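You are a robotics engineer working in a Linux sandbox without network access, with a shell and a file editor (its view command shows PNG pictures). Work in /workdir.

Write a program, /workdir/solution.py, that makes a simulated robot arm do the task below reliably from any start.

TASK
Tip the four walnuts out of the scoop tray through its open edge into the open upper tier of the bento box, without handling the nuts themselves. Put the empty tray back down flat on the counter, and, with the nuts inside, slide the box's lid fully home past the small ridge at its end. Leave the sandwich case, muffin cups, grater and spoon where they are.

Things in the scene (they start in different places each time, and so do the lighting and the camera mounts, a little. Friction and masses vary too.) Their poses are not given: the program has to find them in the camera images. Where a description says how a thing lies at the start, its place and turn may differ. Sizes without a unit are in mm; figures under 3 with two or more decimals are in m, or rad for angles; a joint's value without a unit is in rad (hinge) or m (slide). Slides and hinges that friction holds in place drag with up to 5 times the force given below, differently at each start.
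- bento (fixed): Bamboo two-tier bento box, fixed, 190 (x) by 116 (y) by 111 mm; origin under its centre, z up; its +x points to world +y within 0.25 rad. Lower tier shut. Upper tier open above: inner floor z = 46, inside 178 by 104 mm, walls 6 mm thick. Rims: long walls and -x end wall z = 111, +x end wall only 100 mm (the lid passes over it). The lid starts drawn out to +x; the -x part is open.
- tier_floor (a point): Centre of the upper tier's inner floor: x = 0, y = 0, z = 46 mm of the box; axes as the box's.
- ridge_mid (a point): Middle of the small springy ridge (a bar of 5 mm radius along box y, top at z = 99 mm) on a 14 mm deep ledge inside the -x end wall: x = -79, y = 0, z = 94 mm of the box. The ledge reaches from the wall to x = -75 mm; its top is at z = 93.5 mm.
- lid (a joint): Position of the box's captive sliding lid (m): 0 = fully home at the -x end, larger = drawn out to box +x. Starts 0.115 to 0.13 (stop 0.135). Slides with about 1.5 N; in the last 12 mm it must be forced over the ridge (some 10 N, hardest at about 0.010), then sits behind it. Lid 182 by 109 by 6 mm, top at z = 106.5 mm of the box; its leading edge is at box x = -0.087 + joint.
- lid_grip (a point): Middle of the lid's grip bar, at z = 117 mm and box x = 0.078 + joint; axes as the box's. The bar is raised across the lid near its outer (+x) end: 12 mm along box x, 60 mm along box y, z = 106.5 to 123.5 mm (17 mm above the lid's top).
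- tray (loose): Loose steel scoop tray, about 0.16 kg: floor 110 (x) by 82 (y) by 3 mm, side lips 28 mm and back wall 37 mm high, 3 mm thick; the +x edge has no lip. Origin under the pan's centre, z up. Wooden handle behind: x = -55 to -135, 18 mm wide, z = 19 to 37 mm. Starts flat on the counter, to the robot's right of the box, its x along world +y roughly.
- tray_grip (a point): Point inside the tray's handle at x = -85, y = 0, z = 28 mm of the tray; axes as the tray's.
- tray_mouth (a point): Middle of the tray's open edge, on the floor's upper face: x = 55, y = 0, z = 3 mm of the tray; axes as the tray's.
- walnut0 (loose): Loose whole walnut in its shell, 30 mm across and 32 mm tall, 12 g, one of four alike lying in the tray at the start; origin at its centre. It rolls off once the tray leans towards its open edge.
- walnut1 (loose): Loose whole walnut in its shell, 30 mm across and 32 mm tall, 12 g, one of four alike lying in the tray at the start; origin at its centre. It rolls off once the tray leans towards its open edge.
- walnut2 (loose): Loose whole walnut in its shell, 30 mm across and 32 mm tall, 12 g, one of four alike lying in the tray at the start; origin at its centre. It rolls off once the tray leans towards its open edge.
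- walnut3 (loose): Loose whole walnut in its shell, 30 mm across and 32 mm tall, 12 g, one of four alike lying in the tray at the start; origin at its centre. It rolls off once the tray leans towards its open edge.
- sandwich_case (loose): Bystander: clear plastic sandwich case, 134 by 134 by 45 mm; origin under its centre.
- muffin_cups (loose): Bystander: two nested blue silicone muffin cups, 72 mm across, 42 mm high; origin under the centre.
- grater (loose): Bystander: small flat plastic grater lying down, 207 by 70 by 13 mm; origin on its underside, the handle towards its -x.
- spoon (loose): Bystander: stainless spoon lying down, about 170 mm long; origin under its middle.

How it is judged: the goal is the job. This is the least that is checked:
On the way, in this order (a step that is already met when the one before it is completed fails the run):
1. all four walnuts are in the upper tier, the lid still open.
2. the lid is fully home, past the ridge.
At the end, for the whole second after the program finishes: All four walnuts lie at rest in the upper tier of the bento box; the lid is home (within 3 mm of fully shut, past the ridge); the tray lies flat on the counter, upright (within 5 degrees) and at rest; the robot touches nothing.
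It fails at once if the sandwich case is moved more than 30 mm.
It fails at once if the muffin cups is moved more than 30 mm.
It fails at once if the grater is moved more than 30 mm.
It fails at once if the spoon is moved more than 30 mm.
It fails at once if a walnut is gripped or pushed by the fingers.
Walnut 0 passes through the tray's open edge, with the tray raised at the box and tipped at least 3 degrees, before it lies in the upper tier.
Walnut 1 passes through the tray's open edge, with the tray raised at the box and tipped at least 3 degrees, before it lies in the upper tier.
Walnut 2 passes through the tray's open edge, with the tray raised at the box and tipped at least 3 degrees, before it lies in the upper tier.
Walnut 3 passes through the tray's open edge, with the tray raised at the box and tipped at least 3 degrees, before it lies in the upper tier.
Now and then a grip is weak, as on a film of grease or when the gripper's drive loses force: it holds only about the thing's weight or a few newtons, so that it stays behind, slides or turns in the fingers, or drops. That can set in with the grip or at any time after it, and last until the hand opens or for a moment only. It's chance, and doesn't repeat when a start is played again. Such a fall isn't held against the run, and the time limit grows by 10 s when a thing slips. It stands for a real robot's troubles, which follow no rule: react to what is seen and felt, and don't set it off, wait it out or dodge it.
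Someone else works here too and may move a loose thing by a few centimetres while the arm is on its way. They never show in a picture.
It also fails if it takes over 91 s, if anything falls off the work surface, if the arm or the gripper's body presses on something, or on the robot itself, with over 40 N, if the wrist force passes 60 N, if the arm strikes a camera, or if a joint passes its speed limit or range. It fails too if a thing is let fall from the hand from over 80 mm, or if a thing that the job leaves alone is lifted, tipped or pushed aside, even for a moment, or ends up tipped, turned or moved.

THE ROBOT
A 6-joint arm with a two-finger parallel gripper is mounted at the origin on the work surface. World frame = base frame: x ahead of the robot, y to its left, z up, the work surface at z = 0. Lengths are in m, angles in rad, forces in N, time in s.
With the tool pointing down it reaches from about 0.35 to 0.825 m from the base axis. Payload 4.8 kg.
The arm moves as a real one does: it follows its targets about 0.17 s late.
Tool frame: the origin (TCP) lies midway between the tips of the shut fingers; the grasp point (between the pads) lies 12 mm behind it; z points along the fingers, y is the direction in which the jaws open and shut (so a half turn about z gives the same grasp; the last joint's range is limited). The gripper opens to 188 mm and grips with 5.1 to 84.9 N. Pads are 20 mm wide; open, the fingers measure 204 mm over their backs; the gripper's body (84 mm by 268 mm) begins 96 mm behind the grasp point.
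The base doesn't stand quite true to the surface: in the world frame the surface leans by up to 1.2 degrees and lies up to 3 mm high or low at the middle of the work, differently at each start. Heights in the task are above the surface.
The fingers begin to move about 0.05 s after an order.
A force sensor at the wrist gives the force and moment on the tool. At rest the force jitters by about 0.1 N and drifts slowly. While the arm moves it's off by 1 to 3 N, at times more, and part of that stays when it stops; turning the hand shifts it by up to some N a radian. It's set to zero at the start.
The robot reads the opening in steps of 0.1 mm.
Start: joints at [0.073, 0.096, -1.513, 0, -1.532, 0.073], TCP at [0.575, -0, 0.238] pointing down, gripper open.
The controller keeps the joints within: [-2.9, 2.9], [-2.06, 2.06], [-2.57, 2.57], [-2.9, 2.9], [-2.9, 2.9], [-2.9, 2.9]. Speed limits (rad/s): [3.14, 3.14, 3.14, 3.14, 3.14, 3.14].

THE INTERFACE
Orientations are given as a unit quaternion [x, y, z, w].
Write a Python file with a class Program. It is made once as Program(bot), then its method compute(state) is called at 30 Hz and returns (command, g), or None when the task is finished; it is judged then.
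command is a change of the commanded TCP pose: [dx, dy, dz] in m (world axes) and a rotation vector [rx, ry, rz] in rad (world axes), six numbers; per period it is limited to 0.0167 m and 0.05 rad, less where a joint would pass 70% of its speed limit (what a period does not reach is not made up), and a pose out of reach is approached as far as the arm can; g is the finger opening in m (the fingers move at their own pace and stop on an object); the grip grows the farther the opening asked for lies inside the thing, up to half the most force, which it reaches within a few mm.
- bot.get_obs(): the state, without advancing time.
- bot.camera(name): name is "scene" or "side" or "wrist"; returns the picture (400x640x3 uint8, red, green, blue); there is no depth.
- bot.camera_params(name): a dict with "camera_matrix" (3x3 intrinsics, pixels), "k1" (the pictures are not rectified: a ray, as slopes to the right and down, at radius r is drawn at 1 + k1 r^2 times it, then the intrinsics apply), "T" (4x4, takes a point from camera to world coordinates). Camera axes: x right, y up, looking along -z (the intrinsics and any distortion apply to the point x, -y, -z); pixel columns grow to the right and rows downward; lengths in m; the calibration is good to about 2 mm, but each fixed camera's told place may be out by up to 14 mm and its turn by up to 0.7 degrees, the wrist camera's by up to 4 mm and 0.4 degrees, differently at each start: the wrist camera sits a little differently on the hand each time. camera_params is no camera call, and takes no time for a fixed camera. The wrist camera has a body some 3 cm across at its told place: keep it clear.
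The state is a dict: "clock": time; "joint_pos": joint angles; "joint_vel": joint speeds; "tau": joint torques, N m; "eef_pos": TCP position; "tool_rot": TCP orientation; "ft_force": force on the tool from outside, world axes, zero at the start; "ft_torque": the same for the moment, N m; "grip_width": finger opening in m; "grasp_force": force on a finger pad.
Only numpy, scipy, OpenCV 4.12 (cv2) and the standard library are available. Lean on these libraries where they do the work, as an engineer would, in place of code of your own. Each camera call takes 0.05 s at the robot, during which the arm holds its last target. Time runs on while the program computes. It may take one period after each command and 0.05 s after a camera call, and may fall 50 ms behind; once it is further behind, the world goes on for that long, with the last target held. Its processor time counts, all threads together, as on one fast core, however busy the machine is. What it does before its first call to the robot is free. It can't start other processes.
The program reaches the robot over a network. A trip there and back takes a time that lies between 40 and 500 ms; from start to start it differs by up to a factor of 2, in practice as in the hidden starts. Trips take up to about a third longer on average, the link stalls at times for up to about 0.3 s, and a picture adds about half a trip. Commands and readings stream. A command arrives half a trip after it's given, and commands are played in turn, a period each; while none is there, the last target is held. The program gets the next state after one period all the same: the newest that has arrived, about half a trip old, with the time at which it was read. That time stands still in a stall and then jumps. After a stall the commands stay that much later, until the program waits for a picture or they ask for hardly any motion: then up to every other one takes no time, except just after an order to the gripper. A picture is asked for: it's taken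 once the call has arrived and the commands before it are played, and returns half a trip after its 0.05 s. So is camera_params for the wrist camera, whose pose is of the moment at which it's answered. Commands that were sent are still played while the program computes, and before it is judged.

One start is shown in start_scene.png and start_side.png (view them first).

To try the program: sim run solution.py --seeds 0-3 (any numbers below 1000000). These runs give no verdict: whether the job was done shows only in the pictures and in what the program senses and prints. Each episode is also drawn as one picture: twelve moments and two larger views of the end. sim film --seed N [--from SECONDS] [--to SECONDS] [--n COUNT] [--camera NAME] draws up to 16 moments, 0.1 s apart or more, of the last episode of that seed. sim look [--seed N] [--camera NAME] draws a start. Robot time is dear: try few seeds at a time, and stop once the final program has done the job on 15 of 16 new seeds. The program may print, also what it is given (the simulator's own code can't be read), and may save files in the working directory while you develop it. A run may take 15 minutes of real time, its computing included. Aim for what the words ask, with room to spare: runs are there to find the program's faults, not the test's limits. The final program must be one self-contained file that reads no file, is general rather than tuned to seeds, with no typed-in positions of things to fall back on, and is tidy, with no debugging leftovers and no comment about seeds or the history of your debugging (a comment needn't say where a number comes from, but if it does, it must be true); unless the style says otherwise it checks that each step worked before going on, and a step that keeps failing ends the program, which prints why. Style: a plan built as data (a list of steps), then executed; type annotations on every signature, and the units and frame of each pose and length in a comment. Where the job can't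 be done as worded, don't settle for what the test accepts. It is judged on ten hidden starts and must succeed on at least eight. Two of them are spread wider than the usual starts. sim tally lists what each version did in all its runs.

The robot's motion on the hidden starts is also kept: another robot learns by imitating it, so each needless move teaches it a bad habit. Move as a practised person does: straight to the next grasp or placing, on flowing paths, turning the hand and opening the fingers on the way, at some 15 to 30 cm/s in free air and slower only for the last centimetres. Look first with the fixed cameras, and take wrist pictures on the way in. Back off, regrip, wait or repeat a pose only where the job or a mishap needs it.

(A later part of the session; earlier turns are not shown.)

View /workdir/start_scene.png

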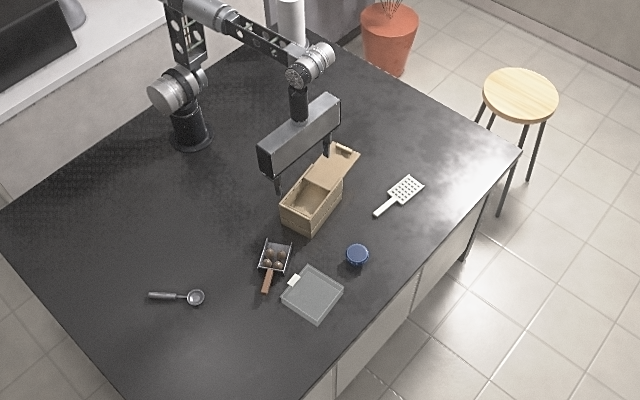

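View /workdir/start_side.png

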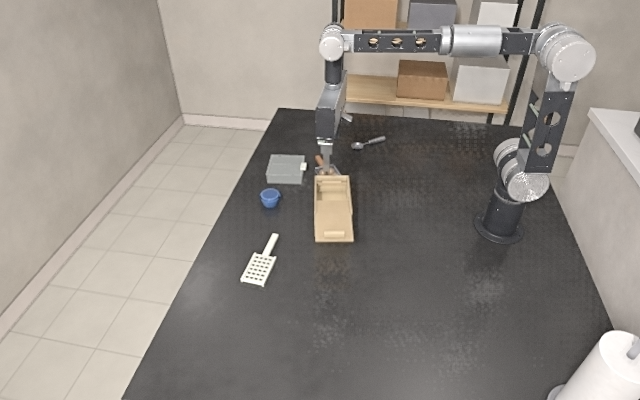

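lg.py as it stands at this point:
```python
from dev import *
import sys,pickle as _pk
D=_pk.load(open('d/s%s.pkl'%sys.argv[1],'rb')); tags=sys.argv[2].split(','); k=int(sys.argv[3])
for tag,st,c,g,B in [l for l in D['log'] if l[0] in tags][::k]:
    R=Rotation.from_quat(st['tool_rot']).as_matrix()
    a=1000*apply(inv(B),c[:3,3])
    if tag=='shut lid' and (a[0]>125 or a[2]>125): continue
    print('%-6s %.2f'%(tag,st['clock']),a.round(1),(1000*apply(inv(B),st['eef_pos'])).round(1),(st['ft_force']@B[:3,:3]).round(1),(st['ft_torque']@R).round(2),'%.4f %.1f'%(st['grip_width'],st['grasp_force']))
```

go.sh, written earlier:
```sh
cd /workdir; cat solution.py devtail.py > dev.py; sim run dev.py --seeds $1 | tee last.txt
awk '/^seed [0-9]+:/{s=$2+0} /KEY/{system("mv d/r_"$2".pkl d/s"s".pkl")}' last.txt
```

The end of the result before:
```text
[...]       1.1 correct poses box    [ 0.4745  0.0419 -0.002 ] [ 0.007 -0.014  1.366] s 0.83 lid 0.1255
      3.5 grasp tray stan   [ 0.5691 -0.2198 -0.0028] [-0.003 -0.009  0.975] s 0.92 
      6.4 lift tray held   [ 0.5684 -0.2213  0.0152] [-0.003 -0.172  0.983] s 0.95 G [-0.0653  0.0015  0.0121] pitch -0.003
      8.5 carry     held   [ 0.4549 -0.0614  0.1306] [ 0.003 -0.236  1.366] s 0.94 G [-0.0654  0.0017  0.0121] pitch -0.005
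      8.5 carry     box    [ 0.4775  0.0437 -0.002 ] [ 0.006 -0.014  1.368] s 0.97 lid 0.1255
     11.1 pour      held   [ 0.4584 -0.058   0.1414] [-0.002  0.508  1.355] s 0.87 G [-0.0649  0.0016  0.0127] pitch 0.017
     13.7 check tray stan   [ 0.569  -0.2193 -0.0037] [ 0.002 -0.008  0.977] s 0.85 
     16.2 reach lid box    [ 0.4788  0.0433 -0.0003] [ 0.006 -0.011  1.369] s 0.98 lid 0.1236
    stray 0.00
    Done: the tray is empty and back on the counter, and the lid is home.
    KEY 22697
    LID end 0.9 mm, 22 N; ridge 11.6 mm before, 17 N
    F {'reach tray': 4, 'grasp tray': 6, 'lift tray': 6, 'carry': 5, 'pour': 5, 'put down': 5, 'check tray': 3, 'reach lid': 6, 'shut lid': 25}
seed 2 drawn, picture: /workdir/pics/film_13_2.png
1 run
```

```bash
cd /workdir; bash go.sh 6-13 | grep -v -e drawn -e KEY -e printed -e 'find box'
```

```text
seed 6: ran (23.01 s, 1.19 s of it while the program computed)
  peaks (forces smoothed over 0.04 s; joint_speed as a share of its limit): {'wrist_N': 21.46, 'joint_speed': 0.4}
      1.3 correct poses stan   [ 0.4716 -0.0481  0.0073] [ 0.007 -0.002  1.771] s 0.73 
      1.3 correct poses box    [0.6366 0.0351 0.0064] [0.009 0.004 1.494] s 0.78 lid 0.1307
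      4.2 grasp tray stan   [ 0.4731 -0.046   0.0073] [ 0.002 -0.001  1.773] s 0.95 
      7.2 lift tray held   [ 0.4745 -0.0458  0.0284] [ 0.001 -0.155  1.785] s 0.94 G [-0.0667  0.0021  0.0096] pitch 0.005
      9.3 carry     held   [ 0.6293 -0.0675  0.1401] [ 0.011 -0.218  1.491] s 0.92 G [-0.0664  0.002   0.01  ] pitch 0.004
      9.3 carry     box    [0.638  0.0357 0.0055] [0.009 0.004 1.494] s 0.69 lid 0.1307
     12.0 pour      held   [ 0.6322 -0.0639  0.1513] [0.005 0.518 1.489] s 0.79 G [-0.0661  0.002   0.0101] pitch 0.019
     14.6 check tray stan   [ 0.4735 -0.0459  0.0079] [ 0.003 -0.001  1.774] s 0.89 
     16.9 reach lid box    [0.639  0.0363 0.0064] [0.009 0.006 1.494] s 0.85 lid 0.1294
    stray 0.00
    Done: the tray is empty and back on the counter, and the lid is home.
    LID end -3.3 mm, 1 N; ridge 14.1 mm before, 11 N
    F {'reach tray': 3, 'grasp tray': 4, 'lift tray': 6, 'carry': 5, 'pour': 5, 'put down': 6, 'check tray': 4, 'reach lid': 6, 'shut lid': 21}
seed 7: ran (23.57 s, 0.79 s of it while the program computed)
  peaks (forces smoothed over 0.04 s; joint_speed as a share of its limit): {'wrist_N': 21.18, 'joint_speed': 0.44}
      1.1 correct poses stan   [ 0.468  -0.152  -0.0027] [ 0.    -0.004  1.773] s 0.86 
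      1.1 correct poses box    [0.4401 0.2293 0.0034] [ 0.004 -0.013  1.429] s 0.78 lid 0.1195
      3.8 grasp tray stan   [ 0.4671 -0.1477 -0.002 ] [ 0.001 -0.007  1.789] s 0.94 
      6.7 lift tray held   [ 0.4671 -0.1486  0.0199] [-0.001 -0.165  1.793] s 0.89 G [-0.0658 -0.0001  0.0091] pitch 0.001
      9.3 carry     held   [0.4256 0.1252 0.1362] [ 0.006 -0.235  1.426] s 0.90 G [-0.0657 -0.0001  0.009 ] pitch -0.001
      9.3 carry     box    [0.443  0.2301 0.0035] [ 0.004 -0.012  1.431] s 0.88 lid 0.1195
     12.1 pour      held   [0.4292 0.1283 0.1477] [0.004 0.506 1.432] s 0.89 G [-0.0651 -0.0002  0.009 ] pitch 0.017
     15.0 check tray stan   [ 0.4675 -0.1468 -0.001 ] [-0.002 -0.003  1.795] s 0.90 
     17.9 reach lid box    [0.4446 0.2305 0.0054] [ 0.004 -0.009  1.433] s 0.92 lid 0.1183
    stray 0.00
    Done: the tray is empty and back on the counter, and the lid is home.
    LID end -2.5 mm, 20 N; ridge 12.0 mm before, 16 N
    F {'reach tray': 3, 'grasp tray': 5, 'lift tray': 4, 'carry': 5, 'pour': 4, 'put down': 6, 'check tray': 2, 'reach lid': 5, 'shut lid': 21}
seed 8: ran (30.74 s, 1.17 s of it while the program computed)
  peaks (forces smoothed over 0.04 s; joint_speed as a share of its limit): {'wrist_N': 21.68, 'joint_speed': 0.44}
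      1.2 correct poses stan   [ 0.4999 -0.1839  0.0033] [0.008 0.002 1.112] s 0.82 
      1.2 correct poses box    [0.5059 0.1751 0.0003] [0.011 0.    1.667] s 0.76 lid 0.1329
      3.6 grasp tray stan   [ 0.4982 -0.1836  0.0013] [0.005 0.001 1.122] s 0.88 
      6.6 lift tray held   [ 0.4972 -0.1849  0.0116] [ 0.006 -0.035  1.118] s 0.91 G [-0.0647 -0.0002  0.0121] pitch 0.125
    lift tray: the grip is too weak to carry the tray
      8.1 grasp tray stan   [ 0.4985 -0.1841  0.0022] [0.003 0.005 1.121] s 0.89 
     10.4 lift tray held   [ 0.4984 -0.1843  0.0164] [ 0.002 -0.068  1.118] s 0.92 G [-0.0661 -0.0002  0.0116] pitch 0.087
    lift tray: the grip is too weak to carry the tray
     11.8 grasp tray stan   [ 0.4995 -0.1821  0.0022] [0.003 0.005 1.123] s 0.89 
     14.0 lift tray held   [ 0.4994 -0.182   0.0234] [ 0.002 -0.146  1.12 ] s 0.95 G [-0.0662 -0.0003  0.0097] pitch 0.009
     16.4 carry     held   [0.5172 0.0736 0.1343] [ 0.011 -0.219  1.667] s 0.91 G [-0.0665 -0.0001  0.0096] pitch 0.011
     16.4 carry     box    [ 0.5069  0.1736 -0.0003] [0.011 0.    1.669] s 0.99 lid 0.1329
     19.1 pour      held   [0.5183 0.0731 0.1445] [0.009 0.523 1.673] s 0.85 G [-0.0655 -0.0003  0.0104] pitch 0.034
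     22.0 check tray stan   [ 0.4994 -0.1827  0.0025] [0.003 0.002 1.122] s 0.87 
     24.7 reach lid box    [0.5083 0.1746 0.002 ] [0.011 0.003 1.667] s 0.96 lid 0.1279
    stray 0.00
    Done: the tray is empty and back on the counter, and the lid is home.
    WEAK ('lift tray', 5.6) ('lift tray', 9.8)
    LID end -0.3 mm, 20 N; ridge 11.4 mm before, 21 N
    F {'reach tray': 6, 'grasp tray': 4, 'lift tray': 5, 'carry': 10, 'pour': 6, 'put down': 6, 'check tray': 4, 'reach lid': 7, 'shut lid': 23}
seed 9: ran (21.83 s, 0.97 s of it while the program computed)
  peaks (forces smoothed over 0.04 s; joint_speed as a share of its limit): {'wrist_N': 17.44, 'joint_speed': 0.45}
      1.2 correct poses stan   [ 0.5325 -0.1773  0.0021] [0.    0.001 1.131] s 0.81 
      1.2 correct poses box    [0.5734 0.0646 0.0029] [0.008 0.01  1.666] s 0.88 lid 0.1184
      3.5 grasp tray stan   [ 0.5316 -0.1738  0.0029] [0.005 0.01  1.133] s 0.95 
      6.4 lift tray held   [ 0.5331 -0.1747  0.0232] [ 0.002 -0.144  1.147] s 0.91 G [-0.0664  0.0026  0.0095] pitch 0.006
      8.5 carry     held   [ 0.5841 -0.0366  0.1375] [ 0.008 -0.208  1.666] s 0.91 G [-0.0663  0.0027  0.0094] pitch 0.008
      8.5 carry     box    [0.574  0.0617 0.0018] [0.008 0.009 1.664] s 0.97 lid 0.1184
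     11.1 pour      held   [ 0.5858 -0.0367  0.1486] [-0.001  0.528  1.652] s 0.87 G [-0.0658  0.0028  0.0097] pitch 0.027
     13.7 check tray stan   [ 0.5317 -0.1737  0.0039] [0.004 0.006 1.131] s 0.90 
     16.1 reach lid box    [0.5753 0.0634 0.0027] [0.009 0.011 1.664] s 0.86 lid 0.1196
    stray 0.00
    Done: the tray is empty and back on the counter, and the lid is home.
    LID end -2.3 mm, 11 N; ridge 11.2 mm before, 18 N
    F {'reach tray': 4, 'grasp tray': 5, 'lift tray': 6, 'carry': 7, 'pour': 4, 'put down': 5, 'check tray': 2, 'reach lid': 8, 'shut lid': 19}
seed 10: ran (21.92 s, 1.34 s of it while the program computed)
  peaks (forces smoothed over 0.04 s; joint_speed as a share of its limit): {'wrist_N': 21.14, 'joint_speed': 0.49}
      1.1 correct poses stan   [ 0.4914 -0.1404 -0.0002] [0.011 0.001 1.584] s 0.84 
      1.1 correct poses box    [0.4607 0.0498 0.0011] [ 0.019 -0.012  1.395] s 0.85 lid 0.1239
      3.9 grasp tray stan   [ 0.4883 -0.1433 -0.0004] [ 0.008 -0.002  1.588] s 0.94 
      6.8 lift tray held   [ 0.4877 -0.1437  0.0208] [ 0.01  -0.163  1.571] s 0.90 G [-0.0661 -0.0018  0.0097] pitch -0.001
      8.8 carry     held   [ 0.4451 -0.054   0.1338] [ 0.02  -0.23   1.392] s 0.92 G [-0.0662 -0.0018  0.0095] pitch -0.000
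      8.8 carry     box    [0.4596 0.0487 0.0014] [ 0.018 -0.012  1.397] s 0.80 lid 0.1239
     11.4 pour      held   [ 0.4432 -0.0532  0.145 ] [0.03  0.516 1.425] s 0.94 G [-0.0656 -0.0019  0.0097] pitch 0.028
     14.1 check tray stan   [ 0.4885 -0.1435  0.0008] [ 0.006 -0.004  1.591] s 0.92 
     16.3 reach lid box    [0.4611 0.0478 0.0028] [ 0.019 -0.007  1.397] s 0.94 lid 0.1226
    stray 0.00
    Done: the tray is empty and back on the counter, and the lid is home.
    LID end 0.9 mm, 20 N; ridge 11.5 mm before, 14 N
    F {'reach tray': 3, 'grasp tray': 5, 'lift tray': 5, 'carry': 5, 'pour': 5, 'put down': 6, 'check tray': 1, 'reach lid': 3, 'shut lid': 21}
seed 11: ran (24.71 s, 1.02 s of it while the program computed)
  peaks (forces smoothed over 0.04 s; joint_speed as a share of its limit): {'wrist_N': 25.32, 'joint_speed': 0.46}
      1.3 correct poses stan   [ 0.4502 -0.241  -0.0015] [ 0.    -0.003  2.093] s 0.79 
      1.3 correct poses box    [ 0.4754  0.1711 -0.0017] [0.011 0.009 1.34 ] s 0.77 lid 0.1232
      4.4 grasp tray stan   [ 0.4534 -0.2385 -0.0031] [-0.001  0.009  2.122] s 0.93 
      7.3 lift tray held   [ 0.4545 -0.2378  0.0182] [-0.004 -0.138  2.139] s 0.94 G [-0.0668  0.0024  0.0092] pitch 0.012
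     10.1 carry     held   [0.4532 0.0724 0.1334] [ 0.012 -0.215  1.338] s 0.92 G [-0.0669  0.0024  0.0092] pitch 0.009
     10.1 carry     box    [ 0.4797  0.173  -0.0076] [0.011 0.01  1.34 ] s 0.99 lid 0.1232
     12.7 pour      held   [0.4592 0.0747 0.138 ] [0.004 0.548 1.329] s 0.91 G [-0.0663  0.0025  0.009 ] pitch 0.047
     15.8 check tray stan   [ 0.4535 -0.2388 -0.003 ] [0.003 0.009 2.121] s 0.88 
     18.8 reach lid box    [ 0.4808  0.1721 -0.0058] [0.009 0.013 1.341] s 0.86 lid 0.1232
    stray 0.00
    Done: the tray is empty and back on the counter, and the lid is home.
    LID end 2.1 mm, 22 N; ridge 10.7 mm before, 19 N
    F {'reach tray': 6, 'grasp tray': 4, 'lift tray': 4, 'carry': 6, 'pour': 4, 'put down': 5, 'check tray': 1, 'reach lid': 4, 'shut lid': 25}
seed 12: ran (23.26 s, 1.07 s of it while the program computed)
  peaks (forces smoothed over 0.04 s; joint_speed as a share of its limit): {'wrist_N': 21.46, 'joint_speed': 0.43}
      1.1 correct poses stan   [ 0.5085 -0.0626  0.0028] [0.003 0.001 2.027] s 0.78 
      1.1 correct poses box    [0.5131 0.2553 0.0019] [-0.008 -0.001  1.403] s 0.78 lid 0.1237
      4.2 grasp tray stan   [ 0.5061 -0.0611  0.0033] [0.004 0.002 2.033] s 0.87 
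      7.1 lift tray held   [ 0.5073 -0.0611  0.0263] [ 0.003 -0.137  2.028] s 0.89 G [-0.0666  0.0007  0.0069] pitch 0.020
      9.3 carry     held   [0.4939 0.1544 0.1355] [-0.006 -0.221  1.406] s 0.95 G [-0.0667  0.0006  0.007 ] pitch 0.019
      9.3 carry     box    [0.5132 0.2557 0.0018] [-0.009  0.     1.405] s 0.93 lid 0.1237
     11.9 pour      held   [0.4953 0.1573 0.148 ] [-0.008  0.516  1.403] s 0.79 G [-0.0666  0.0007  0.0061] pitch 0.035
     14.6 check tray stan   [ 0.5064 -0.0611  0.0039] [-0.001  0.006  2.033] s 0.87 
     17.3 reach lid box    [0.5142 0.2558 0.0016] [-0.009  0.005  1.405] s 0.93 lid 0.1179
    stray 0.08
    Done: the tray is empty and back on the counter, and the lid is home.
    LID end -1.6 mm, 18 N; ridge 11.5 mm before, 19 N
    F {'reach tray': 3, 'grasp tray': 3, 'lift tray': 5, 'carry': 6, 'pour': 5, 'put down': 8, 'check tray': 7, 'reach lid': 7, 'shut lid': 22}
seed 13: ran (23.36 s, 0.89 s of it while the program computed)
  peaks (forces smoothed over 0.04 s; joint_speed as a share of its limit): {'wrist_N': 21.66, 'joint_speed': 0.39}
      1.0 correct poses stan   [ 0.6299 -0.0618  0.0035] [-0.    -0.001  2.063] s 0.86 
      1.0 correct poses box    [0.5234 0.2599 0.0027] [ 0.016 -0.006  1.44 ] s 0.94 lid 0.1192
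      4.0 grasp tray stan   [ 0.6309 -0.0569  0.0023] [ 0.    -0.004  2.064] s 0.93 
      6.8 lift tray held   [ 0.6331 -0.0575  0.0248] [-0.004 -0.162  2.082] s 0.93 G [-0.0662  0.0031  0.0088] pitch 0.001
      9.3 carry     held   [0.5117 0.1567 0.1365] [ 0.02  -0.226  1.438] s 0.93 G [-0.0663  0.0031  0.0085] pitch 0.001
      9.3 carry     box    [0.5266 0.2633 0.0043] [ 0.016 -0.006  1.441] s 0.88 lid 0.1192
     11.9 pour      held   [0.5172 0.1611 0.1483] [0.005 0.523 1.426] s 0.89 G [-0.0657  0.0033  0.0089] pitch 0.030
     14.8 check tray stan   [ 0.6308 -0.0575  0.0024] [ 0.002 -0.006  2.06 ] s 0.85 
     17.4 reach lid box    [0.5283 0.2635 0.0062] [ 0.016 -0.003  1.44 ] s 0.93 lid 0.1150
    stray 0.00
    Done: the tray is empty and back on the counter, and the lid is home.
    LID end -2.3 mm, 18 N; ridge 11.4 mm before, 16 N
    F {'reach tray': 2, 'grasp tray': 2, 'lift tray': 3, 'carry': 5, 'pour': 3, 'put down': 6, 'check tray': 2, 'reach lid': 4, 'shut lid': 22}
8 run
```

```bash
cd /workdir; sed -i 's/a\[2\]>125/a[2]>170/' lg.py; python3 lg.py 6 "shut lid" 3 | tail -22; echo; python3 lg.py 9 "shut lid" 2 | tail -26; echo; python3 lg.py 12 "grasp tray,lift tray" 4|tail -16; echo;python3 lg.py 8 "lift tray,carry" 3; ls pics | tail -50 | grep film; sim film --seed 11 --from 10.6 --to 13.8 --n 12 --camera side
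```

```text
shut lid 17.66 [116.7   0.4 165.5] [-15.3   1.7 182.2] [-3.8  1.  -1.9] [-0.01 -0.36  0.01] 0.0200 0.0
shut lid 19.46 [116.9  -0.  113.5] [181.    1.2 112.7] [ 4.   1.3 -5.6] [0.09 1.17 0.11] 0.0200 2.3
shut lid 19.55 [108.4  -0.  113.5] [168.8   1.2 113.2] [ 4.2  1.4 -5.7] [0.18 1.18 0.1 ] 0.0200 2.3
shut lid 19.66 [103.1   0.  113.5] [154.1   1.1 113.5] [ 5.6  2.3 -4.9] [0.34 1.17 0.11] 0.0200 2.3
shut lid 19.76 [ 99.   -0.  113.5] [140.9   1.  113.6] [ 3.9  2.2 -5.6] [0.37 1.18 0.12] 0.0200 2.3
shut lid 19.86 [ 95.1  -0.  113.5] [128.3   1.  113.7] [ 4.7  1.8 -6.2] [0.41 1.16 0.11] 0.0200 2.3
shut lid 19.96 [ 91.6   0.  113.5] [117.    0.9 113.8] [ 4.4  2.7 -5.2] [0.47 1.08 0.1 ] 0.0201 2.2
shut lid 20.06 [ 89.2  -0.  113.5] [108.6   0.8 114. ] [ 5.1  2.7 -4.8] [0.46 1.07 0.1 ] 0.0201 2.1
shut lid 20.15 [ 87.6   0.  113.5] [104.8   0.7 114. ] [10.9  4.7 -4.5] [0.97 2.68 0.14] 0.0201 5.5
shut lid 20.15 [ 86.2   0.  113.5] [104.8   0.7 114. ] [10.9  4.7 -4.5] [0.97 2.68 0.14] 0.0201 5.5
shut lid 20.36 [ 84.8  -0.  113.5] [ 99.8   0.8 114. ] [ 9.7  4.8 -5.4] [0.81 2.34 0.21] 0.0201 4.7
shut lid 20.46 [ 83.4  -0.  113.5] [ 93.4   0.9 114. ] [ 2.3  2.7 -1.9] [0.49 1.88 0.19] 0.0201 6.1
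shut lid 20.56 [ 82.    0.  113.5] [ 93.2   0.8 114. ] [12.6  5.2 -4.1] [1.03 3.19 0.21] 0.0201 6.6
shut lid 20.66 [ 82.3  -0.  113.6] [ 93.2   0.8 114.1] [14.3  4.6 -4.9] [0.87 3.48 0.21] 0.0201 7.2
shut lid 20.76 [ 84.7   0.  114. ] [ 93.2   0.9 114.1] [16.   4.3 -4.8] [0.8  3.9  0.26] 0.0201 8.0
shut lid 20.86 [ 90.    0.  115.4] [ 93.1   0.9 114.1] [17.8  4.1 -5. ] [0.75 4.33 0.24] 0.0201 8.9
shut lid 20.96 [ 95.7  -0.  121.1] [ 93.    0.9 114.2] [19.7  3.7 -5.2] [0.69 4.76 0.26] 0.0201 9.8
shut lid 21.06 [ 98.6   0.  133.9] [ 93.    0.9 114.2] [20.2  3.6 -5.7] [0.65 4.91 0.27] 0.0201 10.2
shut lid 21.16 [ 99.2   0.  148.9] [ 93.    0.9 114.2] [20.2  3.6 -5.7] [0.64 4.88 0.28] 0.0201 10.1
shut lid 21.26 [ 99.2  -0.  157.8] [ 93.1   0.9 114.2] [18.1  2.6 -6.6] [0.44 4.33 0.18] 0.0201 8.9
shut lid 21.36 [ 99.2  -0.  159.9] [ 93.3   1.1 115.6] [  8.9   0.2 -11.6] [-0.14  2.19  0.08] 0.0200 4.4
shut lid 21.46 [ 99.2   0.  160. ] [ 90.7  -0.1 125.1] [ 0.5  0.1 -0.6] [0.06 0.   0.02] 0.0200 0.0

shut lid 18.74 [102.7   0.  113.5] [135.    1.6 111.4] [ 6.   1.4 -1.4] [0.35 1.5  0.02] 0.0200 3.1
shut lid 18.81 [100.    0.  113.5] [127.1   1.6 111.3] [ 5.9  2.2 -1.1] [0.36 1.49 0.01] 0.0200 3.1
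shut lid 18.88 [ 97.3   0.  113.5] [120.4   1.7 111.3] [ 7.   1.9 -1.7] [0.37 1.45 0.01] 0.0200 3.0
shut lid 18.94 [ 94.7  -0.  113.5] [114.9   1.7 111.3] [ 7.1  1.9 -1.7] [0.37 1.44 0.01] 0.0200 3.0
shut lid 19.01 [ 92.4   0.  113.5] [110.6   1.8 111.2] [ 6.2  2.7 -1.9] [0.38 1.42 0.  ] 0.0200 3.0
shut lid 19.07 [ 90.5   0.  113.5] [107.2   1.8 111.2] [ 5.5  2.1 -2.1] [0.38 1.44 0.01] 0.0200 2.9
shut lid 19.14 [ 89.    0.  113.5] [104.2   1.9 111.2] [ 5.5  2.8 -1.6] [0.39 1.44 0.01] 0.0200 2.9
shut lid 19.21 [ 87.9   0.  113.5] [103.2   1.8 111.3] [11.7  2.5 -1.6] [0.42 2.68 0.02] 0.0200 5.5
shut lid 19.27 [ 87.    0.  113.5] [103.    1.9 111.3] [15.5  2.2 -1.8] [0.44 3.62 0.04] 0.0200 7.6
shut lid 19.34 [ 86.    0.  113.5] [102.9   1.9 111.3] [18.3  1.7 -1.9] [0.41 4.29 0.06] 0.0200 9.0
shut lid 19.41 [ 85.1   0.  113.5] [101.1   1.9 111.3] [14.9  2.  -2. ] [0.39 3.45 0.08] 0.0200 7.1
shut lid 19.48 [ 84.2  -0.  113.5] [ 98.7   1.9 111.3] [11.6  2.  -1.3] [0.48 2.67 0.06] 0.0200 5.5
shut lid 19.54 [ 83.7   0.  113.5] [ 96.7   1.9 111.2] [ 9.   2.6 -1.4] [0.56 2.17 0.05] 0.0200 4.5
shut lid 19.61 [ 84.   -0.  113.6] [ 94.7   1.9 111.2] [ 7.4  3.2 -1.5] [0.44 1.73 0.02] 0.0200 3.6
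shut lid 19.68 [ 85.3  -0.  113.7] [ 92.1   2.  111.2] [ 5.4  1.8 -1.6] [0.34 1.32 0.  ] 0.0200 2.9
shut lid 19.74 [ 87.9  -0.  114.2] [ 91.7   1.9 111.2] [ 9.2  2.5 -1.1] [0.46 2.08 0.03] 0.0200 4.3
shut lid 19.81 [ 91.9   0.  115. ] [ 91.7   1.9 111.2] [10.9  2.9 -1.5] [0.57 2.51 0.03] 0.0200 5.2
shut lid 19.88 [ 96.2  -0.  117.3] [ 91.7   1.9 111.2] [10.9  2.9 -1.5] [0.59 2.52 0.03] 0.0200 5.2
shut lid 19.94 [ 99.7  -0.  122.2] [ 91.7   1.9 111.2] [10.9  3.  -1.5] [0.58 2.52 0.02] 0.0200 5.2
shut lid 20.01 [101.7  -0.  130.6] [ 91.7   1.9 111.2] [ 9.   2.5 -2. ] [0.49 2.12 0.  ] 0.0200 4.4
shut lid 20.07 [102.6  -0.  140.9] [ 91.9   2.  111.2] [ 3.2  0.9 -3.8] [0.15 0.76 0.  ] 0.0200 1.6
shut lid 20.14 [102.7   0.  150.3] [ 92.    2.2 112.6] [ 0.2  0.2 -1.2] [-0.   -0.02  0.  ] 0.0200 0.0
shut lid 20.21 [102.7   0.  156.5] [ 93.7   2.2 116.6] [-0.1  0.2 -0.5] [0.01 0.02 0.02] 0.0200 0.0
shut lid 20.27 [102.7   0.  159.3] [ 96.4   1.8 122.7] [ 0.3  0.1 -1.8] [0.   0.04 0.01] 0.0200 0.0
shut lid 20.34 [102.7   0.  160. ] [ 99.    1.  131.9] [ 1.4  0.3 -1.5] [-0.01  0.08  0.  ] 0.0200 0.0
shut lid 20.41 [102.7  -0.  160. ] [101.    0.3 141.8] [ 2.2 -0.7  0.5] [-0.    0.06  0.01] 0.0200 0.0

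grasp tray 4.76 [-373.8  -90.9   35.5] [-375.8  -93.6   64.3] [ 0.8  0.  -0.9] [0.02 0.01 0.03] 0.0460 0.0
grasp tray 4.90 [-373.   -90.1   22.8] [-376.1  -92.    51.9] [ 0.3  0.7 -1.4] [ 0.01  0.03 -0.  ] 0.0460 0.0
grasp tray 5.03 [-371.   -88.5   14.5] [-375.7  -90.8   38.8] [ 0.4 -0.1 -1.3] [ 0.04  0.04 -0.01] 0.0460 0.0
grasp tray 5.17 [-368.   -86.3   11.7] [-374.1  -89.9   25.4] [ 0.7  1.  -1.6] [ 0.02  0.02 -0.  ] 0.0460 0.0
grasp tray 5.30 [-366.6  -85.2   11.1] [-371.5  -88.3   16.8] [ 0.   0.7 -1.8] [0.02 0.02 0.01] 0.0460 0.0
grasp tray 5.43 [-366.5  -85.2   11. ] [-368.7  -86.5   12.8] [-0.2  0.7 -1.5] [ 0.02  0.04 -0.01] 0.0460 0.0
grasp tray 5.57 [-366.5  -85.2   11. ] [-367.   -85.1   10.8] [ 0.2  0.4 -1.4] [ 0.01  0.05 -0.01] 0.0460 0.0
grasp tray 5.70 [-366.5  -85.2   11. ] [-366.7  -84.9   10.3] [-0.3 -0.1 -1.8] [ 0.03 -0.05 -0.01] 0.0443 0.2
grasp tray 5.83 [-366.5  -85.2   11. ] [-366.6  -84.6   10.1] [ 1.1 -2.4 -2.2] [0.04 0.04 0.  ] 0.0180 6.8
lift tray 5.96 [-366.5  -85.2   11.3] [-366.6  -84.7   10.1] [ 0.   0.2 -1.2] [-0.1   0.05 -0.  ] 0.0177 42.4
lift tray 6.09 [-366.7  -85.4   13.2] [-366.6  -84.7   10.5] [-0.2  0.  -2.7] [ 0.04 -0.02  0.  ] 0.0177 42.5
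lift tray 6.22 [-367.1  -85.7   16.7] [-366.3  -84.4   10.6] [ 0.1 -0.3 -3.5] [-0.06 -0.15 -0.01] 0.0177 42.7
lift tray 6.37 [-367.5  -86.    19.8] [-362.5  -83.1   13.9] [-0.5  0.5 -3.8] [ 0.08 -0.06 -0.01] 0.0177 42.6
lift tray 6.50 [-367.6  -86.1   21.1] [-363.7  -86.2   17.2] [-0.5  0.4 -3.3] [ 0.01 -0.21  0.01] 0.0177 42.6
lift tray 6.63 [-367.6  -86.1   21.1] [-368.5  -86.4   19.9] [-1.1 -0.1 -2.8] [ 0.04 -0.3   0.01] 0.0177 42.6
lift tray 6.76 [-367.6  -86.1   21.1] [-368.1  -86.4   21.2] [ 0.6 -0.1 -2.5] [ 0.   -0.29  0.02] 0.0177 42.6

lift tray 5.37 [-412.8   76.5   10.2] [-413.3   76.5   10.8] [-0.  -0.4 -1.3] [ 0.04 -0.04  0.  ] 0.0177 42.4
lift tray 5.47 [-412.9   76.5   10.5] [-413.3   76.5   10.8] [-0.1 -0.5 -1.2] [ 0.04 -0.05 -0.01] 0.0177 42.4
lift tray 5.57 [-413.    76.6   11.7] [-413.1   76.4   10.8] [-0.1 -0.5 -1.1] [ 0.02 -0.11  0.01] 0.0178 31.8
lift tray 5.67 [-413.3   76.8   14. ] [-412.9   76.3   10.8] [-0.8  0.1 -0.9] [ 0.02 -0.18  0.  ] 0.0179 15.5
lift tray 5.77 [-413.6   77.    16.8] [-411.4   75.5   10.5] [-0.4 -0.5 -0.5] [-0.   -0.14  0.02] 0.0179 15.3
lift tray 5.87 [-413.9   77.2   19. ] [-409.    75.6    9.9] [-0.3 -0.7 -0.7] [-0.09 -0.1   0.01] 0.0179 15.3
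lift tray 5.97 [-414.    77.3   20.1] [-406.4   76.1   10.7] [ 0.5 -1.2 -3.4] [0.   0.06 0.  ] 0.0179 15.3
lift tray 6.07 [-414.1   77.3   20.3] [-407.6   76.6   13.5] [-0.5 -0.2 -3.3] [-0.05 -0.12 -0.01] 0.0179 15.3
lift tray 6.17 [-414.1   77.3   20.3] [-408.6   77.4   15.4] [ 0.5 -1.1 -4. ] [ 0.03 -0.29  0.  ] 0.0178 42.4
lift tray 6.26 [-414.1   77.3   20.3] [-411.4   79.    16.9] [ 0.7 -0.5 -3.6] [ 0.06 -0.34 -0.01] 0.0178 42.4
lift tray 6.37 [-414.1   77.3   20.3] [-414.4   79.4   18.7] [-0.4 -0.5 -3.8] [ 0.02 -0.5   0.01] 0.0178 42.5
lift tray 6.83 [-414.    77.3   20. ] [-413.7   77.2   20.7] [-0.  -0.6 -4.1] [ 0.03 -0.39 -0.01] 0.0178 42.4
lift tray 6.93 [-413.6   77.    18.8] [-413.8   77.3   20.7] [ 0.  -0.8 -4.1] [ 0.03 -0.4  -0.01] 0.0178 42.4
lift tray 7.03 [-413.    76.5   16.5] [-413.8   77.2   20.7] [ 0.1 -0.8 -4. ] [ 0.03 -0.38 -0.  ] 0.0178 42.5
lift tray 7.12 [-412.3   76.    14.2] [-413.8   77.3   20.7] [ 0.1 -0.7 -4.1] [ 0.04 -0.39 -0.  ] 0.0178 42.4
lift tray 7.23 [-411.9   75.7   12.8] [-415.2   77.6   20.4] [ 0.1 -0.1 -4.4] [ 0.05 -0.39 -0.  ] 0.0178 42.4
lift tray 7.33 [-411.8   75.6   12.4] [-416.    75.6   19.7] [-0.4 -1.7 -3.9] [-0.06 -0.36 -0.01] 0.0178 42.5
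lift tray 7.42 [-411.8   75.6   12.3] [-414.6   75.3   17.2] [ 0.1 -0.  -3.9] [ 0.05 -0.36 -0.01] 0.0178 42.4
lift tray 7.53 [-411.8   75.6   12.3] [-413.    75.4   14.7] [ 0.3 -0.7 -3.2] [ 0.05 -0.33  0.01] 0.0178 42.5
lift tray 9.16 [-413.2   76.3   11.4] [-411.4   75.7   10.9] [ 0.1 -1.2 -3.3] [0.   0.04 0.01] 0.0177 42.4
lift tray 9.25 [-413.3   76.3   12. ] [-411.5   75.7   11.1] [ 0.4 -0.7 -3.4] [ 0.06 -0.01 -0.01] 0.0177 42.4
lift tray 9.36 [-413.5   76.5   13.6] [-411.6   75.7   11.3] [ 0.8 -1.1 -3.5] [ 0.05 -0.01 -0.  ] 0.0177 42.4
lift tray 9.46 [-413.8   76.7   16.1] [-412.6   76.2   11.5] [ 0.7 -0.5 -4.1] [ 0.04 -0.07 -0.  ] 0.0177 42.4
lift tray 9.55 [-414.1   76.9   18.8] [-413.    76.8   11.4] [ 1.1 -0.3 -3.9] [ 0.01 -0.06  0.  ] 0.0177 42.4
lift tray 9.66 [-414.3   77.1   20.7] [-412.    79.1   11.3] [ 0.5 -0.3 -4.1] [ 0.05 -0.14  0.01] 0.0177 42.4
lift tray 9.76 [-414.4   77.1   21.4] [-411.7   80.8   13.5] [ 0.7 -1.1 -2.4] [ 0.06 -0.06 -0.01] 0.0179 19.2
lift tray 9.86 [-414.4   77.1   21.5] [-412.7   80.8   16.4] [ 0.  -0.7 -3.6] [ 0.03 -0.28  0.01] 0.0178 42.4
lift tray 9.96 [-414.4   77.1   21.5] [-415.1   80.9   19.5] [ 0.6 -1.1 -3.8] [ 0.05 -0.32 -0.01] 0.0178 42.4
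lift tray 10.06 [-414.4   77.1   21.5] [-419.6   81.4   21.8] [-0.7  0.5 -4.4] [ 0.08 -0.6   0.01] 0.0178 42.4
lift tray 10.45 [-414.4   77.1   21.5] [-414.1   77.    22.1] [ 0.  -0.6 -3.8] [ 0.04 -0.4   0.01] 0.0178 42.4
lift tray 10.55 [-414.4   77.1   20.9] [-414.1   77.    22. ] [ 0.1 -0.6 -3.9] [ 0.04 -0.39 -0.01] 0.0178 42.4
lift tray 10.65 [-414.2   76.9   19.2] [-414.1   77.    22. ] [ 0.1 -0.6 -3.7] [ 0.03 -0.39 -0.01] 0.0178 42.4
lift tray 10.75 [-413.8   76.6   16.6] [-414.1   77.    21.9] [ 0.1 -0.7 -3.8] [ 0.05 -0.39 -0.  ] 0.0178 42.4
lift tray 10.85 [-413.6   76.3   14.4] [-414.7   77.5   21.9] [ 0.3 -0.2 -3.9] [ 0.08 -0.37 -0.01] 0.0178 42.4
lift tray 10.95 [-413.4   76.2   13.2] [-418.    77.2   21.7] [-0.8  0.9 -3.2] [ 0.08 -0.55  0.01] 0.0178 42.4
lift tray 11.05 [-413.4   76.2   13. ] [-416.1   75.9   19.1] [ 0.8 -0.7 -4.5] [ 0.07 -0.29  0.  ] 0.0178 42.4
lift tray 11.15 [-413.4   76.2   13. ] [-414.5   75.9   16.2] [ 0.9 -0.6 -4.3] [ 0.04 -0.28  0.01] 0.0178 42.4
lift tray 11.25 [-413.4   76.2   13. ] [-413.1   75.6   14.6] [ 0.7 -0.7 -4. ] [ 0.04 -0.27  0.01] 0.0178 42.4
lift tray 12.84 [-411.4   75.    11.5] [-411.3   75.2   11.5] [ 0.1 -1.  -2.6] [0.02 0.02 0.01] 0.0177 42.5
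lift tray 12.94 [-411.5   75.1   12.4] [-411.3   75.2   11.5] [ 0.3 -0.9 -2.9] [0.02 0.02 0.01] 0.0177 42.5
lift tray 13.04 [-411.8   75.2   14.4] [-411.3   75.2   11.6] [ 0.2 -0.8 -3.2] [ 0.03  0.02 -0.01] 0.0177 42.5
lift tray 13.14 [-412.1   75.5   17.1] [-411.3   75.1   11.7] [-0.2 -1.3 -3.3] [ 0.   -0.11  0.01] 0.0177 42.5
lift tray 13.24 [-412.4   75.7   19.5] [-410.1   75.1   11.4] [-0.2 -2.  -3.6] [-0.09 -0.09  0.01] 0.0177 42.5
lift tray 13.34 [-412.6   75.8   21. ] [-409.    77.4   11.7] [ 0.9 -0.8 -4.6] [ 0.05 -0.16 -0.01] 0.0177 42.5
lift tray 13.44 [-412.6   75.9   21.5] [-409.2   78.4   14.3] [ 0.2 -0.3 -3.5] [ 0.04 -0.25 -0.  ] 0.0177 42.5
lift tray 13.54 [-412.7   75.9   21.5] [-410.5   78.3   17.6] [-0.5 -1.3 -3.8] [ 0.05 -0.28  0.  ] 0.0177 42.5
lift tray 13.64 [-412.7   75.9   21.5] [-413.6   78.9   20.3] [ 0.9 -1.2 -3.6] [ 0.05 -0.33  0.  ] 0.0177 42.5
lift tray 13.74 [-412.7   75.9   21.5] [-416.6   78.8   22.5] [-0.7  0.8 -2.9] [ 0.04 -0.46 -0.  ] 0.0177 42.4
carry  14.07 [-412.6   75.9   22.4] [-412.1   75.5   22.1] [ 0.4 -0.5 -4.1] [ 0.04 -0.38  0.  ] 0.0177 42.5
carry  14.18 [-412.6   75.9   28.4] [-412.1   75.5   22. ] [ 0.5 -0.7 -4. ] [ 0.03 -0.39  0.01] 0.0177 42.5
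carry  14.28 [-412.4   76.    42.3] [-412.3   75.7   22.1] [ 0.4 -0.7 -4.2] [ 0.03 -0.4   0.01] 0.0177 42.5
carry  14.38 [-409.7   75.3   59.3] [-412.2   76.1   22.8] [ 0.7 -1.2 -4.2] [ 0.02 -0.39  0.  ] 0.0177 42.5
carry  14.47 [-400.4   72.5   72.4] [-411.2   77.2   26.3] [ 1.2 -1.1 -6.2] [ 0.05 -0.44  0.  ] 0.0177 42.5
carry  14.57 [-384.8   67.6   80.5] [-411.3   76.9   38.7] [ 1.3  0.1 -4.7] [ 0.01 -0.49  0.  ] 0.0177 42.4
carry  14.68 [-366.8   62.    86.9] [-410.8   76.3   54.5] [-1.  -0.1 -3.8] [-0.03 -0.47  0.01] 0.0177 42.5
carry  14.75 [-348.7   56.2   93.1] [-407.7   76.2   64.6] [-1.7  0.5 -4.1] [ 0.05 -0.74  0.01] 0.0177 42.5
carry  14.88 [-330.6   50.5   99.4] [-390.5   70.3   77.4] [-1.   0.5 -5.8] [ 0.02 -0.56  0.01] 0.0177 42.4
carry  14.97 [-312.5   44.8  105.6] [-373.2   63.4   84.1] [ 0.5 -0.8 -2.9] [-0.01 -0.51  0.01] 0.0177 42.4
carry  15.07 [-294.4   39.1  111.9] [-358.3   58.4   88.8] [ 0.7 -1.2 -3.8] [ 0.02 -0.51  0.01] 0.0177 42.5
carry  15.18 [-276.2   33.4  118.1] [-343.5   54.3   94.4] [ 0.4 -1.  -5.4] [ 0.04 -0.55  0.02] 0.0177 42.5
carry  15.28 [-258.    27.6  123.6] [-328.3   49.7  100.5] [ 1.1 -1.4 -4.3] [ 0.03 -0.5   0.  ] 0.0177 42.5
carry  15.38 [-239.4   21.8  126.9] [-311.9   44.8  106.5] [ 0.9 -0.4 -4.9] [ 0.02 -0.57 -0.01] 0.0177 42.4
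carry  15.47 [-220.5   15.8  127.9] [-293.2   38.7  112.8] [ 1.1 -0.9 -2.9] [ 0.03 -0.51  0.  ] 0.0177 42.4
carry  15.57 [-201.5    9.8  128. ] [-275.1   32.9  118.8] [ 1.6 -0.1 -4. ] [ 0.03 -0.5   0.  ] 0.0177 42.4
carry  15.68 [-184.3    4.3  128.1] [-256.8   27.   123.8] [ 1.5 -2.2 -3.1] [ 0.  -0.5  0. ] 0.0177 42.4
carry  15.78 [-173.5    0.9  128.1] [-238.3   20.9  128.1] [-1.5 -2.2 -5.8] [ 0.03 -0.51  0.  ] 0.0177 42.4
carry  15.88 [-170.    -0.2  128.1] [-219.6   14.4  131.1] [-0.4 -2.  -2.8] [ 0.01 -0.49  0.01] 0.0177 42.4
carry  15.97 [-169.7   -0.3  128.1] [-202.2    9.1  131.6] [-1.1 -0.6 -5.6] [ 0.03 -0.5   0.  ] 0.0177 42.4
carry  16.07 [-169.7   -0.3  128.1] [-182.6    3.4  131.9] [-0.7 -0.9 -3.7] [ 0.02 -0.53 -0.01] 0.0177 42.4
carry  16.18 [-169.7   -0.3  128.1] [-171.7    0.7  131.1] [ 0.9 -0.9 -4.1] [ 0.01 -0.43 -0.01] 0.0177 42.4
film_11_2.png
film_11_3.png
film_11_4.png
film_11_5.png
film_11_6.png
film_11_7.png
film_12_5.png
film_13_2.png
film_21_10.png
film_21_11.png
film_21_12.png
film_21_13.png
film_21_6.png
film_21_7.png
film_21_8.png
film_21_9.png
film_3_1.png
film_5_0.png
film_5_1.png
picture: /workdir/pics/part_0_11.png
```

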